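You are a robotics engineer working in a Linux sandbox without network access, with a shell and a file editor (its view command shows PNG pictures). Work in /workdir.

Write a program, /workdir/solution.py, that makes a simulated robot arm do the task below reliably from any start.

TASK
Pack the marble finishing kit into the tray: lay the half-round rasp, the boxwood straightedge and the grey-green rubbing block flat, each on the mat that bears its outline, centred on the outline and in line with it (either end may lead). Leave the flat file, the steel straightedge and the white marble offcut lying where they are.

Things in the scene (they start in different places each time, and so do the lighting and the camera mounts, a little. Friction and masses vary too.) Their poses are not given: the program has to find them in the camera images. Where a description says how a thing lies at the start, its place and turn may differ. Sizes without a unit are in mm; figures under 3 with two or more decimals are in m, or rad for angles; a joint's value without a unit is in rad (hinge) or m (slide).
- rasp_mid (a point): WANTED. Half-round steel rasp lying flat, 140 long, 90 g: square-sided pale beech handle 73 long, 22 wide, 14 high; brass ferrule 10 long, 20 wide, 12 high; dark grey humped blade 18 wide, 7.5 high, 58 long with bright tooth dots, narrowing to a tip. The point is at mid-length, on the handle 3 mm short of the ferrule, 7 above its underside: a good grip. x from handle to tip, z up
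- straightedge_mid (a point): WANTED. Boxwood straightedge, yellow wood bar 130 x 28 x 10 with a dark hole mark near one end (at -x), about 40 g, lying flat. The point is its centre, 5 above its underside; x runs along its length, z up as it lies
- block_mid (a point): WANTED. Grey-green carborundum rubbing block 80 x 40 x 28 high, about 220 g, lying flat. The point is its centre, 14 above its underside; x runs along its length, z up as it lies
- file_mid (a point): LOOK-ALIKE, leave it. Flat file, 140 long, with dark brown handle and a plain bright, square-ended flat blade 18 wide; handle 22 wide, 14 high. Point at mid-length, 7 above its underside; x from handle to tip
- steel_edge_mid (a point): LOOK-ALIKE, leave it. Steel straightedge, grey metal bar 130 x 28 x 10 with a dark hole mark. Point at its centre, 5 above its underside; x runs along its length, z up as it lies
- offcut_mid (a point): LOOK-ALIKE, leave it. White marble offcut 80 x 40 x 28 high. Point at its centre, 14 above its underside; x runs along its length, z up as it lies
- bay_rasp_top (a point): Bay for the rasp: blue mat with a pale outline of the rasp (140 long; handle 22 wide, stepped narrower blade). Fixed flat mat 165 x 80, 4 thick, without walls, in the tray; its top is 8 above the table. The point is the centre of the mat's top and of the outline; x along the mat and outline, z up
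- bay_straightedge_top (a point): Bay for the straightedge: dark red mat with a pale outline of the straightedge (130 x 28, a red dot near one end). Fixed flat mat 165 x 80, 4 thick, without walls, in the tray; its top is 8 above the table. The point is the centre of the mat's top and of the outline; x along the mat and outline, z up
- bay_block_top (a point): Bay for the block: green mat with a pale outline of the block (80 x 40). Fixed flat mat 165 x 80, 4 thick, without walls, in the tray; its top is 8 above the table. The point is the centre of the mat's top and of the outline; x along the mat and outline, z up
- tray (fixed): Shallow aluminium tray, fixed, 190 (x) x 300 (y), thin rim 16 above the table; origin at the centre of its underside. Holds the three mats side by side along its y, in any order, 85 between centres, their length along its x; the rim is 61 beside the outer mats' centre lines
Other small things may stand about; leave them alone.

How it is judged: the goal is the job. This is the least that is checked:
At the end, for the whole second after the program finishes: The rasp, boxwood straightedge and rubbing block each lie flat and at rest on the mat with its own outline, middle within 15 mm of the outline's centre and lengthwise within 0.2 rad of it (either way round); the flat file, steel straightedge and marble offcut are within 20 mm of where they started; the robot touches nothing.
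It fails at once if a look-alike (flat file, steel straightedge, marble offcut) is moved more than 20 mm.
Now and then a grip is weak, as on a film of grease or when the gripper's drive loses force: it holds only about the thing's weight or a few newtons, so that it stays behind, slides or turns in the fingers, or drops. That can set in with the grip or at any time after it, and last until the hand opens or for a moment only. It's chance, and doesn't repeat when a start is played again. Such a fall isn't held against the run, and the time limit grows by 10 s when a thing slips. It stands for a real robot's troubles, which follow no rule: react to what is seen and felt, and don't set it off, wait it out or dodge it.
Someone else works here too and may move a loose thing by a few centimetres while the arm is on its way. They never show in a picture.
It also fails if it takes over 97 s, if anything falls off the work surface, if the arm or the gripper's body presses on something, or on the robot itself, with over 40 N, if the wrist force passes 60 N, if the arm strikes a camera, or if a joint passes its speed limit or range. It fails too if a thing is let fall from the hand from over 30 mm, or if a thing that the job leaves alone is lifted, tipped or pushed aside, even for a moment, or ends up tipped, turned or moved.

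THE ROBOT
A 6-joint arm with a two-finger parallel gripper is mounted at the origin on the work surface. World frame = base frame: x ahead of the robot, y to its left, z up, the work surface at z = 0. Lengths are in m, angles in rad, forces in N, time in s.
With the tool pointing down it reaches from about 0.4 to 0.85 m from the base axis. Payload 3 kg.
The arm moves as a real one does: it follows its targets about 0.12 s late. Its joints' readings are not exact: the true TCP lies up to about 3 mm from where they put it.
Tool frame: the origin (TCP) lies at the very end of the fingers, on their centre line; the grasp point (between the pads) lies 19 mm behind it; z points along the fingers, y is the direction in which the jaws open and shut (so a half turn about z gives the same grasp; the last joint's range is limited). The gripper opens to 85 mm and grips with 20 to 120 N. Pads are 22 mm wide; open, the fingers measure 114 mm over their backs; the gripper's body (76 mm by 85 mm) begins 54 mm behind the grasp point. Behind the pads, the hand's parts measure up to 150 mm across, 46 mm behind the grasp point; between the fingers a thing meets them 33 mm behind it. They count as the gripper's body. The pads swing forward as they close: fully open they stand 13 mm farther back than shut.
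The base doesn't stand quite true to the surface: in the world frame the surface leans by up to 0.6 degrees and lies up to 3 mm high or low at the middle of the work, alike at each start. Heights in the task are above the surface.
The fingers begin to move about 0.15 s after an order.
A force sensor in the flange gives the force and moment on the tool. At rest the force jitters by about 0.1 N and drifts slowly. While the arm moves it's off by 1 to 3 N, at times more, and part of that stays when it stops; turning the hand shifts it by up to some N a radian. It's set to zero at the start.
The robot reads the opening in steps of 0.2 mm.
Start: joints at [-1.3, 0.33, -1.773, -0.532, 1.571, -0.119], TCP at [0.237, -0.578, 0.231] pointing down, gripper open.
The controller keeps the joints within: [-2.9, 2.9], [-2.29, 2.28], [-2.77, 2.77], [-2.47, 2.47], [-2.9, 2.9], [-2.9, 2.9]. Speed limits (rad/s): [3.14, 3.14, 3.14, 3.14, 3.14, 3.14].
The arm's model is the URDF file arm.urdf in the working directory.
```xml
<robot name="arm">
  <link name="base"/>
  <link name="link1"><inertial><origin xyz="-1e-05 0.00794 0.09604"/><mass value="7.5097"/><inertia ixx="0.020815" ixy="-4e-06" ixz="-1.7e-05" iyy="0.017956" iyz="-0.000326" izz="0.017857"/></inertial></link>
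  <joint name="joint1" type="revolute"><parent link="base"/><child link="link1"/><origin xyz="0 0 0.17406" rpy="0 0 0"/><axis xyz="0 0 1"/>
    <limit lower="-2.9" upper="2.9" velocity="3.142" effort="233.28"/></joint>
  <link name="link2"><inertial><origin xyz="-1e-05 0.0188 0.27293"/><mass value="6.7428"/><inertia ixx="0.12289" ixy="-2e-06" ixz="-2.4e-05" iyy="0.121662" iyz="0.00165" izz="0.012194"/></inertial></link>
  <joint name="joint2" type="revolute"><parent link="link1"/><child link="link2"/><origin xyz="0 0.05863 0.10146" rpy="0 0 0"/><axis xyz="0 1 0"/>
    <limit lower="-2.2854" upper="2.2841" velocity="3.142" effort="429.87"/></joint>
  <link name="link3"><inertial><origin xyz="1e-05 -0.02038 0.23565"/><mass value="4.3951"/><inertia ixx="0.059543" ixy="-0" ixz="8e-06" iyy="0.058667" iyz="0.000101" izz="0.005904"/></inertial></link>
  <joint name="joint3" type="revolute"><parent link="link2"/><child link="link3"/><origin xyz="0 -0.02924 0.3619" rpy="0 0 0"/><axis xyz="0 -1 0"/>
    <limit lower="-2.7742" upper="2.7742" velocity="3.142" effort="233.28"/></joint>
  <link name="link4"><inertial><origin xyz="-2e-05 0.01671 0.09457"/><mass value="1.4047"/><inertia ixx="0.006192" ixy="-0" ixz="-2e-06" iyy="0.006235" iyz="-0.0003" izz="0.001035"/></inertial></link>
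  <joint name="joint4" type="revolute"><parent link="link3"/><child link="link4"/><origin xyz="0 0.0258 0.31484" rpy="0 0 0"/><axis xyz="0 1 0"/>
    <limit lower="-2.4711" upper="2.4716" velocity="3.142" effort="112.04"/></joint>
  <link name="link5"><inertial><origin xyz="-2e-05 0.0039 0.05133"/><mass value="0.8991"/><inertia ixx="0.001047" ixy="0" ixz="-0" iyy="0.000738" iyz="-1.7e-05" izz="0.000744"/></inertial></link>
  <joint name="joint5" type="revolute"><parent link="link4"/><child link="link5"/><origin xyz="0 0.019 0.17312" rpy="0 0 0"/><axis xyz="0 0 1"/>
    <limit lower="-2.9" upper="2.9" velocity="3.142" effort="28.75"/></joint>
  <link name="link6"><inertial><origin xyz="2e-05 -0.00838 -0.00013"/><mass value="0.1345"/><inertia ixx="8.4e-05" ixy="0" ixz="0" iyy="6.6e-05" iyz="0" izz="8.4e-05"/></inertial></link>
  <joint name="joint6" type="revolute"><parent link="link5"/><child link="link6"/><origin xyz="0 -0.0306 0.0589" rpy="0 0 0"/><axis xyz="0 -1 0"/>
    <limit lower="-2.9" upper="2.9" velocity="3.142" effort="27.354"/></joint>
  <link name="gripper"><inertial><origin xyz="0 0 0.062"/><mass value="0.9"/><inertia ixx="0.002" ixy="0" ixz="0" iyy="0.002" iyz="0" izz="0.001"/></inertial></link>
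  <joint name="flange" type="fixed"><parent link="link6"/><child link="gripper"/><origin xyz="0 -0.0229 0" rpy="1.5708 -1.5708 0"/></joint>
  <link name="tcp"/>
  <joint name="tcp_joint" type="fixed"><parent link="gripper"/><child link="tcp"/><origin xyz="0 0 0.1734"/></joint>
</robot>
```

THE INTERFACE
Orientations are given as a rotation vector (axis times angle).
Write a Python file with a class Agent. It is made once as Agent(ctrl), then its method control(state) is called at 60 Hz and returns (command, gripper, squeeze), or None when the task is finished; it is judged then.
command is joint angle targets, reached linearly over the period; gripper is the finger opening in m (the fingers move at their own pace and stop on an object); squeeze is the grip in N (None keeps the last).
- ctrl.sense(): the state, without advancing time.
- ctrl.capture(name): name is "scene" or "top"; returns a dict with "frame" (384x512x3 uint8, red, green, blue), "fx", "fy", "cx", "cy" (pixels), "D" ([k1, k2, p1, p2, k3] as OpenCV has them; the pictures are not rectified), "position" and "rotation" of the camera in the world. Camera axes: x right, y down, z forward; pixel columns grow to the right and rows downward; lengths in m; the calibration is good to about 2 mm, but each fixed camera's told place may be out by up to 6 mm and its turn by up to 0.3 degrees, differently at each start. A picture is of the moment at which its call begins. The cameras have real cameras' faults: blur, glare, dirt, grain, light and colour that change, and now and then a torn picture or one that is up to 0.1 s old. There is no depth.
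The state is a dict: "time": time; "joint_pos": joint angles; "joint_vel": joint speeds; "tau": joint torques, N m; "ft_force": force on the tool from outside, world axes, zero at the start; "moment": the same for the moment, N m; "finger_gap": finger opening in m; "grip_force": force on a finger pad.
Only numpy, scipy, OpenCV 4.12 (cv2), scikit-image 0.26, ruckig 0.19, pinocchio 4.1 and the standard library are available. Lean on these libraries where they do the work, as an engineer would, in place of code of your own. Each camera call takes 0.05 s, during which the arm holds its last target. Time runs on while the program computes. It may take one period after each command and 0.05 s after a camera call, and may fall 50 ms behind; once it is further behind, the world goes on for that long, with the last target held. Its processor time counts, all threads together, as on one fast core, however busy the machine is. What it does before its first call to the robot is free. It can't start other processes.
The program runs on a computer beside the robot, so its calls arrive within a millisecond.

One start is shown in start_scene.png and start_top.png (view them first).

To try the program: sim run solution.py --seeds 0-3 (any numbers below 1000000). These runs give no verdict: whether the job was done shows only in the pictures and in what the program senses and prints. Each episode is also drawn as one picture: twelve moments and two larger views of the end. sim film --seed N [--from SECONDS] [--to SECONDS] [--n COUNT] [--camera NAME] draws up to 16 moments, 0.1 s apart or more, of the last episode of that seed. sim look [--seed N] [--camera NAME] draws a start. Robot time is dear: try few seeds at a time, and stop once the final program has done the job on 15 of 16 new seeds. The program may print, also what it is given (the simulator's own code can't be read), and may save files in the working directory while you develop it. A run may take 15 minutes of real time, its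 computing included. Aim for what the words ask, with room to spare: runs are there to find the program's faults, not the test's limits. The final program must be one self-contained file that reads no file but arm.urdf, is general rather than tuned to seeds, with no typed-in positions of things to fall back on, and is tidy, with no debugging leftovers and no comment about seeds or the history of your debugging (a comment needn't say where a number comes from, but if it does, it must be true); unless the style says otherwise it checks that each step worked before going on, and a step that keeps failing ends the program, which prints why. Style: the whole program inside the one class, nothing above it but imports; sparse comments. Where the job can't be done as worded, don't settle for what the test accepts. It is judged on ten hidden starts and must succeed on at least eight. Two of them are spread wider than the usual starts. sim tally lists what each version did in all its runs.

```bash
cd /workdir; ls -la; sim --help; sim run --help; nproc
```

View /workdir/start_scene.png

View /workdir/start_top.png

```text
total 616
drwxr-xr-x  3 agent agent   4096 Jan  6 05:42 .
drwxr-xr-x 23 root  root    4096 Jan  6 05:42 ..
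-rw-r--r--  1 agent agent   3056 Jan  1  1970 arm.urdf
drwxr-xr-x  2 agent agent   4096 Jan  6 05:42 pics
-rw-r--r--  1 agent agent 229208 Jan  1  1970 start_scene.png
-rw-r--r--  1 agent agent 381338 Jan  1  1970 start_top.png
usage: sim [-h] {run,look,film,tally} ...

positional arguments:
  {run,look,film,tally}

options:
  -h, --help            show this help message and exit
usage: sim run [-h] [--seeds SEEDS] [--film] program

positional arguments:
  program

options:
  -h, --help     show this help message and exit
  --seeds SEEDS
  --film
4
```

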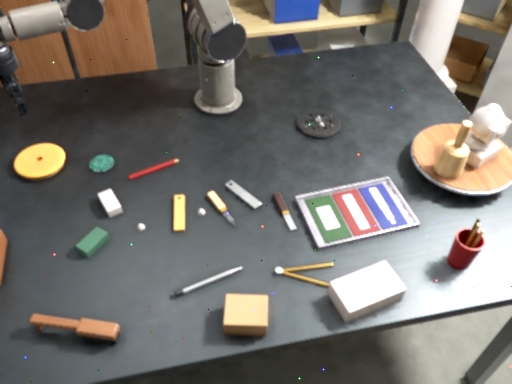

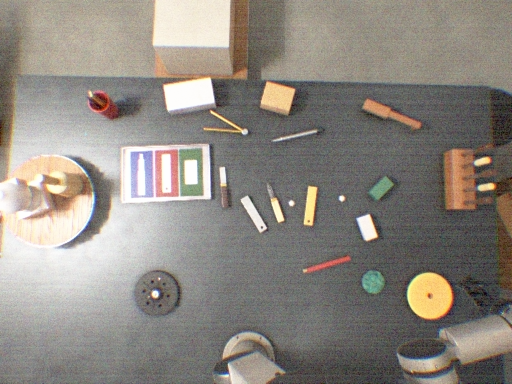

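```bash
cd /workdir; ls pics; sim look --help; sim film --help; sim tally; for s in 1 2 3; do sim look --seed $s; done; ls pics; python3 -c "import cv2,pinocchio,ruckig;print(1)"; python3 -c "import matplotlib"
```

```text
usage: sim look [-h] [--seed SEED] [--camera CAMERA]

options:
  -h, --help       show this help message and exit
  --seed SEED
  --camera CAMERA
usage: sim film [-h] [--seed SEED] [--from START] [--to STOP] [--n N]
                [--camera CAMERA]

options:
  -h, --help       show this help message and exit
  --seed SEED
  --from START
  --to STOP
  --n N
  --camera CAMERA
no runs yet
picture: /workdir/pics/look_1.png
picture: /workdir/pics/look_2.png
picture: /workdir/pics/look_3.png
look_1.png
look_2.png
look_3.png
1
Traceback (most recent call last):
  File "<string>", line 1, in <module>
    import matplotlib
ModuleNotFoundError: No module named 'matplotlib'
```

View /workdir/pics/look_1.png

View /workdir/pics/look_2.png

View /workdir/pics/look_3.png

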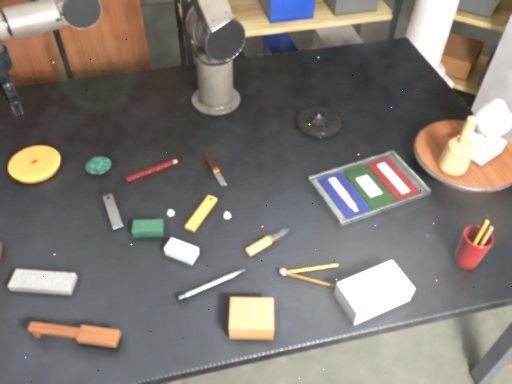

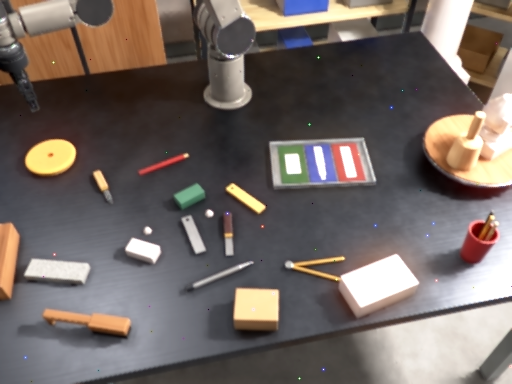

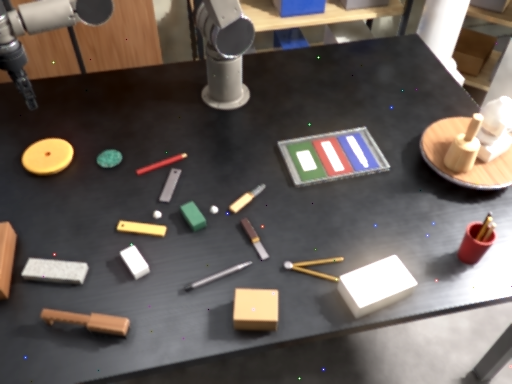

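```bash
cd /workdir; mkdir -p data; cat > grab.py <<'E'
import numpy as np, pickle, time, os
class Agent:
    def __init__(s, ctrl): s.c=ctrl
    def control(s, st):
        d={'top':[], 'scene':[], 'state':st}
        for i in range(5):
            for n in ('top','scene'): d[n].append(s.c.capture(n))
        name='data/g_%d.pkl'%time.time_ns()
        pickle.dump(d,open(name,'wb')); print(name)
        for n in ('top','scene'): print({k:np.round(v,4).tolist() for k,v in d[n][0].items() if k!='frame'})
        return None
E
time sim run grab.py --seeds 0-11; ls data
```

```text
seed 0: ran (1.8 s)
  peaks (forces smoothed over 0.04 s; joint_speed as a share of its limit): {'wrist_N': 0.02, 'joint_speed': 0.0}
  printed:
    data/g_1799215235126174620.pkl
    {'fx': 345.816, 'fy': 345.464, 'cx': 257.164, 'cy': 192.316, 'D': [-0.0533, 0.0613, 0.0001, 0.0002, -0.0203], 'position': [0.4412, -0.0289, 1.1801], 'rotation': [-2.1719, 2.1883, -0.0807]}
    {'fx': 486.56, 'fy': 486.56, 'cx': 249.1, 'cy': 198.3, 'D': [0.0151, 0.0, 0.0, 0.0, 0.0], 'position': [1.4052, -0.2018, 1.067], 'rotation': [-1.9419, -1.5902, 0.5913]}
seed 1: ran (1.8 s)
  peaks (forces smoothed over 0.04 s; joint_speed as a share of its limit): {'wrist_N': 0.02, 'joint_speed': 0.0}
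  printed:
    data/g_1799215233433600420.pkl
    {'fx': 345.816, 'fy': 345.464, 'cx': 257.164, 'cy': 192.316, 'D': [-0.0533, 0.0613, 0.0001, 0.0002, -0.0203], 'position': [0.4238, -0.0185, 1.2012], 'rotation': [-2.1507, 2.1953, -0.0866]}
    {'fx': 486.56, 'fy': 486.56, 'cx': 249.1, 'cy': 198.3, 'D': [0.0151, 0.0, 0.0, 0.0, 0.0], 'position': [1.4079, -0.223, 1.0285], 'rotation': [-1.9464, -1.5488, 0.5895]}
seed 2: ran (1.8 s)
  peaks (forces smoothed over 0.04 s; joint_speed as a share of its limit): {'wrist_N': 0.02, 'joint_speed': 0.0}
  printed:
    data/g_1799215233147684568.pkl
    {'fx': 345.816, 'fy': 345.464, 'cx': 257.164, 'cy': 192.316, 'D': [-0.0533, 0.0613, 0.0001, 0.0002, -0.0203], 'position': [0.4352, -0.0015, 1.2066], 'rotation': [-2.2051, 2.1713, -0.1116]}
    {'fx': 486.56, 'fy': 486.56, 'cx': 249.1, 'cy': 198.3, 'D': [0.0151, 0.0, 0.0, 0.0, 0.0], 'position': [1.4245, -0.1956, 1.0527], 'rotation': [-1.9506, -1.5868, 0.614]}
seed 3: ran (1.8 s)
  peaks (forces smoothed over 0.04 s; joint_speed as a share of its limit): {'wrist_N': 0.02, 'joint_speed': 0.0}
  printed:
    data/g_1799215232823046515.pkl
    {'fx': 345.816, 'fy': 345.464, 'cx': 257.164, 'cy': 192.316, 'D': [-0.0533, 0.0613, 0.0001, 0.0002, -0.0203], 'position': [0.4482, -0.0183, 1.2074], 'rotation': [-2.2121, 2.1619, -0.0407]}
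    {'fx': 486.56, 'fy': 486.56, 'cx': 249.1, 'cy': 198.3, 'D': [0.0151, 0.0, 0.0, 0.0, 0.0], 'position': [1.4237, -0.211, 1.0539], 'rotation': [-1.9483, -1.5843, 0.6027]}
seed 4: ran (1.8 s)
  peaks (forces smoothed over 0.04 s; joint_speed as a share of its limit): {'wrist_N': 0.02, 'joint_speed': 0.0}
  printed:
    data/g_1799215241188528978.pkl
    {'fx': 345.816, 'fy': 345.464, 'cx': 257.164, 'cy': 192.316, 'D': [-0.0533, 0.0613, 0.0001, 0.0002, -0.0203], 'position': [0.4248, -0.0316, 1.2045], 'rotation': [-2.1765, 2.1526, -0.0752]}
    {'fx': 486.56, 'fy': 486.56, 'cx': 249.1, 'cy': 198.3, 'D': [0.0151, 0.0, 0.0, 0.0, 0.0], 'position': [1.4213, -0.1859, 1.0537], 'rotation': [-1.9348, -1.5694, 0.6182]}
seed 5: ran (1.8 s)
  peaks (forces smoothed over 0.04 s; joint_speed as a share of its limit): {'wrist_N': 0.02, 'joint_speed': 0.0}
  printed:
    data/g_1799215241629946067.pkl
    {'fx': 345.816, 'fy': 345.464, 'cx': 257.164, 'cy': 192.316, 'D': [-0.0533, 0.0613, 0.0001, 0.0002, -0.0203], 'position': [0.4337, -0.0066, 1.1923], 'rotation': [-2.1728, 2.2073, -0.093]}
    {'fx': 486.56, 'fy': 486.56, 'cx': 249.1, 'cy': 198.3, 'D': [0.0151, 0.0, 0.0, 0.0, 0.0], 'position': [1.4115, -0.2139, 1.0528], 'rotation': [-1.9303, -1.5942, 0.5874]}
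seed 6: ran (1.8 s)
  peaks (forces smoothed over 0.04 s; joint_speed as a share of its limit): {'wrist_N': 0.02, 'joint_speed': 0.0}
  printed:
    data/g_1799215241463040907.pkl
    {'fx': 345.816, 'fy': 345.464, 'cx': 257.164, 'cy': 192.316, 'D': [-0.0533, 0.0613, 0.0001, 0.0002, -0.0203], 'position': [0.4609, -0.0326, 1.1945], 'rotation': [-2.2021, 2.1745, -0.0629]}
    {'fx': 486.56, 'fy': 486.56, 'cx': 249.1, 'cy': 198.3, 'D': [0.0151, 0.0, 0.0, 0.0, 0.0], 'position': [1.4069, -0.2076, 1.0595], 'rotation': [-1.9523, -1.5707, 0.5896]}
seed 7: ran (1.8 s)
  peaks (forces smoothed over 0.04 s; joint_speed as a share of its limit): {'wrist_N': 0.02, 'joint_speed': 0.0}
  printed:
    data/g_1799215243794188852.pkl
    {'fx': 345.816, 'fy': 345.464, 'cx': 257.164, 'cy': 192.316, 'D': [-0.0533, 0.0613, 0.0001, 0.0002, -0.0203], 'position': [0.4205, -0.0278, 1.1852], 'rotation': [-2.1959, 2.1334, -0.0746]}
    {'fx': 486.56, 'fy': 486.56, 'cx': 249.1, 'cy': 198.3, 'D': [0.0151, 0.0, 0.0, 0.0, 0.0], 'position': [1.3994, -0.2187, 1.0279], 'rotation': [-1.97, -1.547, 0.6099]}
seed 8: ran (1.8 s)
  peaks (forces smoothed over 0.04 s; joint_speed as a share of its limit): {'wrist_N': 0.02, 'joint_speed': 0.0}
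  printed:
    data/g_1799215249461240689.pkl
    {'fx': 345.816, 'fy': 345.464, 'cx': 257.164, 'cy': 192.316, 'D': [-0.0533, 0.0613, 0.0001, 0.0002, -0.0203], 'position': [0.4557, -0.01, 1.1971], 'rotation': [-2.2261, 2.174, -0.0877]}
    {'fx': 486.56, 'fy': 486.56, 'cx': 249.1, 'cy': 198.3, 'D': [0.0151, 0.0, 0.0, 0.0, 0.0], 'position': [1.4384, -0.2023, 1.0275], 'rotation': [-1.9201, -1.5707, 0.6384]}
seed 9: ran (1.8 s)
  peaks (forces smoothed over 0.04 s; joint_speed as a share of its limit): {'wrist_N': 0.02, 'joint_speed': 0.0}
  printed:
    data/g_1799215249990873811.pkl
    {'fx': 345.816, 'fy': 345.464, 'cx': 257.164, 'cy': 192.316, 'D': [-0.0533, 0.0613, 0.0001, 0.0002, -0.0203], 'position': [0.4341, -0.0192, 1.2059], 'rotation': [-2.1459, 2.2052, -0.0921]}
    {'fx': 486.56, 'fy': 486.56, 'cx': 249.1, 'cy': 198.3, 'D': [0.0151, 0.0, 0.0, 0.0, 0.0], 'position': [1.4127, -0.1946, 1.0397], 'rotation': [-1.9332, -1.578, 0.5988]}
seed 10: ran (1.8 s)
  peaks (forces smoothed over 0.04 s; joint_speed as a share of its limit): {'wrist_N': 0.02, 'joint_speed': 0.0}
  printed:
    data/g_1799215250246181273.pkl
    {'fx': 345.816, 'fy': 345.464, 'cx': 257.164, 'cy': 192.316, 'D': [-0.0533, 0.0613, 0.0001, 0.0002, -0.0203], 'position': [0.4606, -0.0282, 1.2114], 'rotation': [-2.2292, 2.1754, -0.0426]}
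    {'fx': 486.56, 'fy': 486.56, 'cx': 249.1, 'cy': 198.3, 'D': [0.0151, 0.0, 0.0, 0.0, 0.0], 'position': [1.4083, -0.1968, 1.0511], 'rotation': [-1.9591, -1.5855, 0.581]}
seed 11: ran (1.8 s)
  peaks (forces smoothed over 0.04 s; joint_speed as a share of its limit): {'wrist_N': 0.02, 'joint_speed': 0.0}
  printed:
    data/g_1799215252484082527.pkl
    {'fx': 345.816, 'fy': 345.464, 'cx': 257.164, 'cy': 192.316, 'D': [-0.0533, 0.0613, 0.0001, 0.0002, -0.0203], 'position': [0.4307, -0.0267, 1.2117], 'rotation': [-2.1636, 2.1785, -0.0655]}
    {'fx': 486.56, 'fy': 486.56, 'cx': 249.1, 'cy': 198.3, 'D': [0.0151, 0.0, 0.0, 0.0, 0.0], 'position': [1.3999, -0.1853, 1.0521], 'rotation': [-1.9275, -1.606, 0.608]}
12 run
g_1799215232823046515.pkl
g_1799215233147684568.pkl
g_1799215233433600420.pkl
g_1799215235126174620.pkl
g_1799215241188528978.pkl
g_1799215241463040907.pkl
g_1799215241629946067.pkl
g_1799215243794188852.pkl
g_1799215249461240689.pkl
g_1799215249990873811.pkl
g_1799215250246181273.pkl
g_1799215252484082527.pkl

real	0m27.522s
user	0m0.022s
sys	0m0.026s
```

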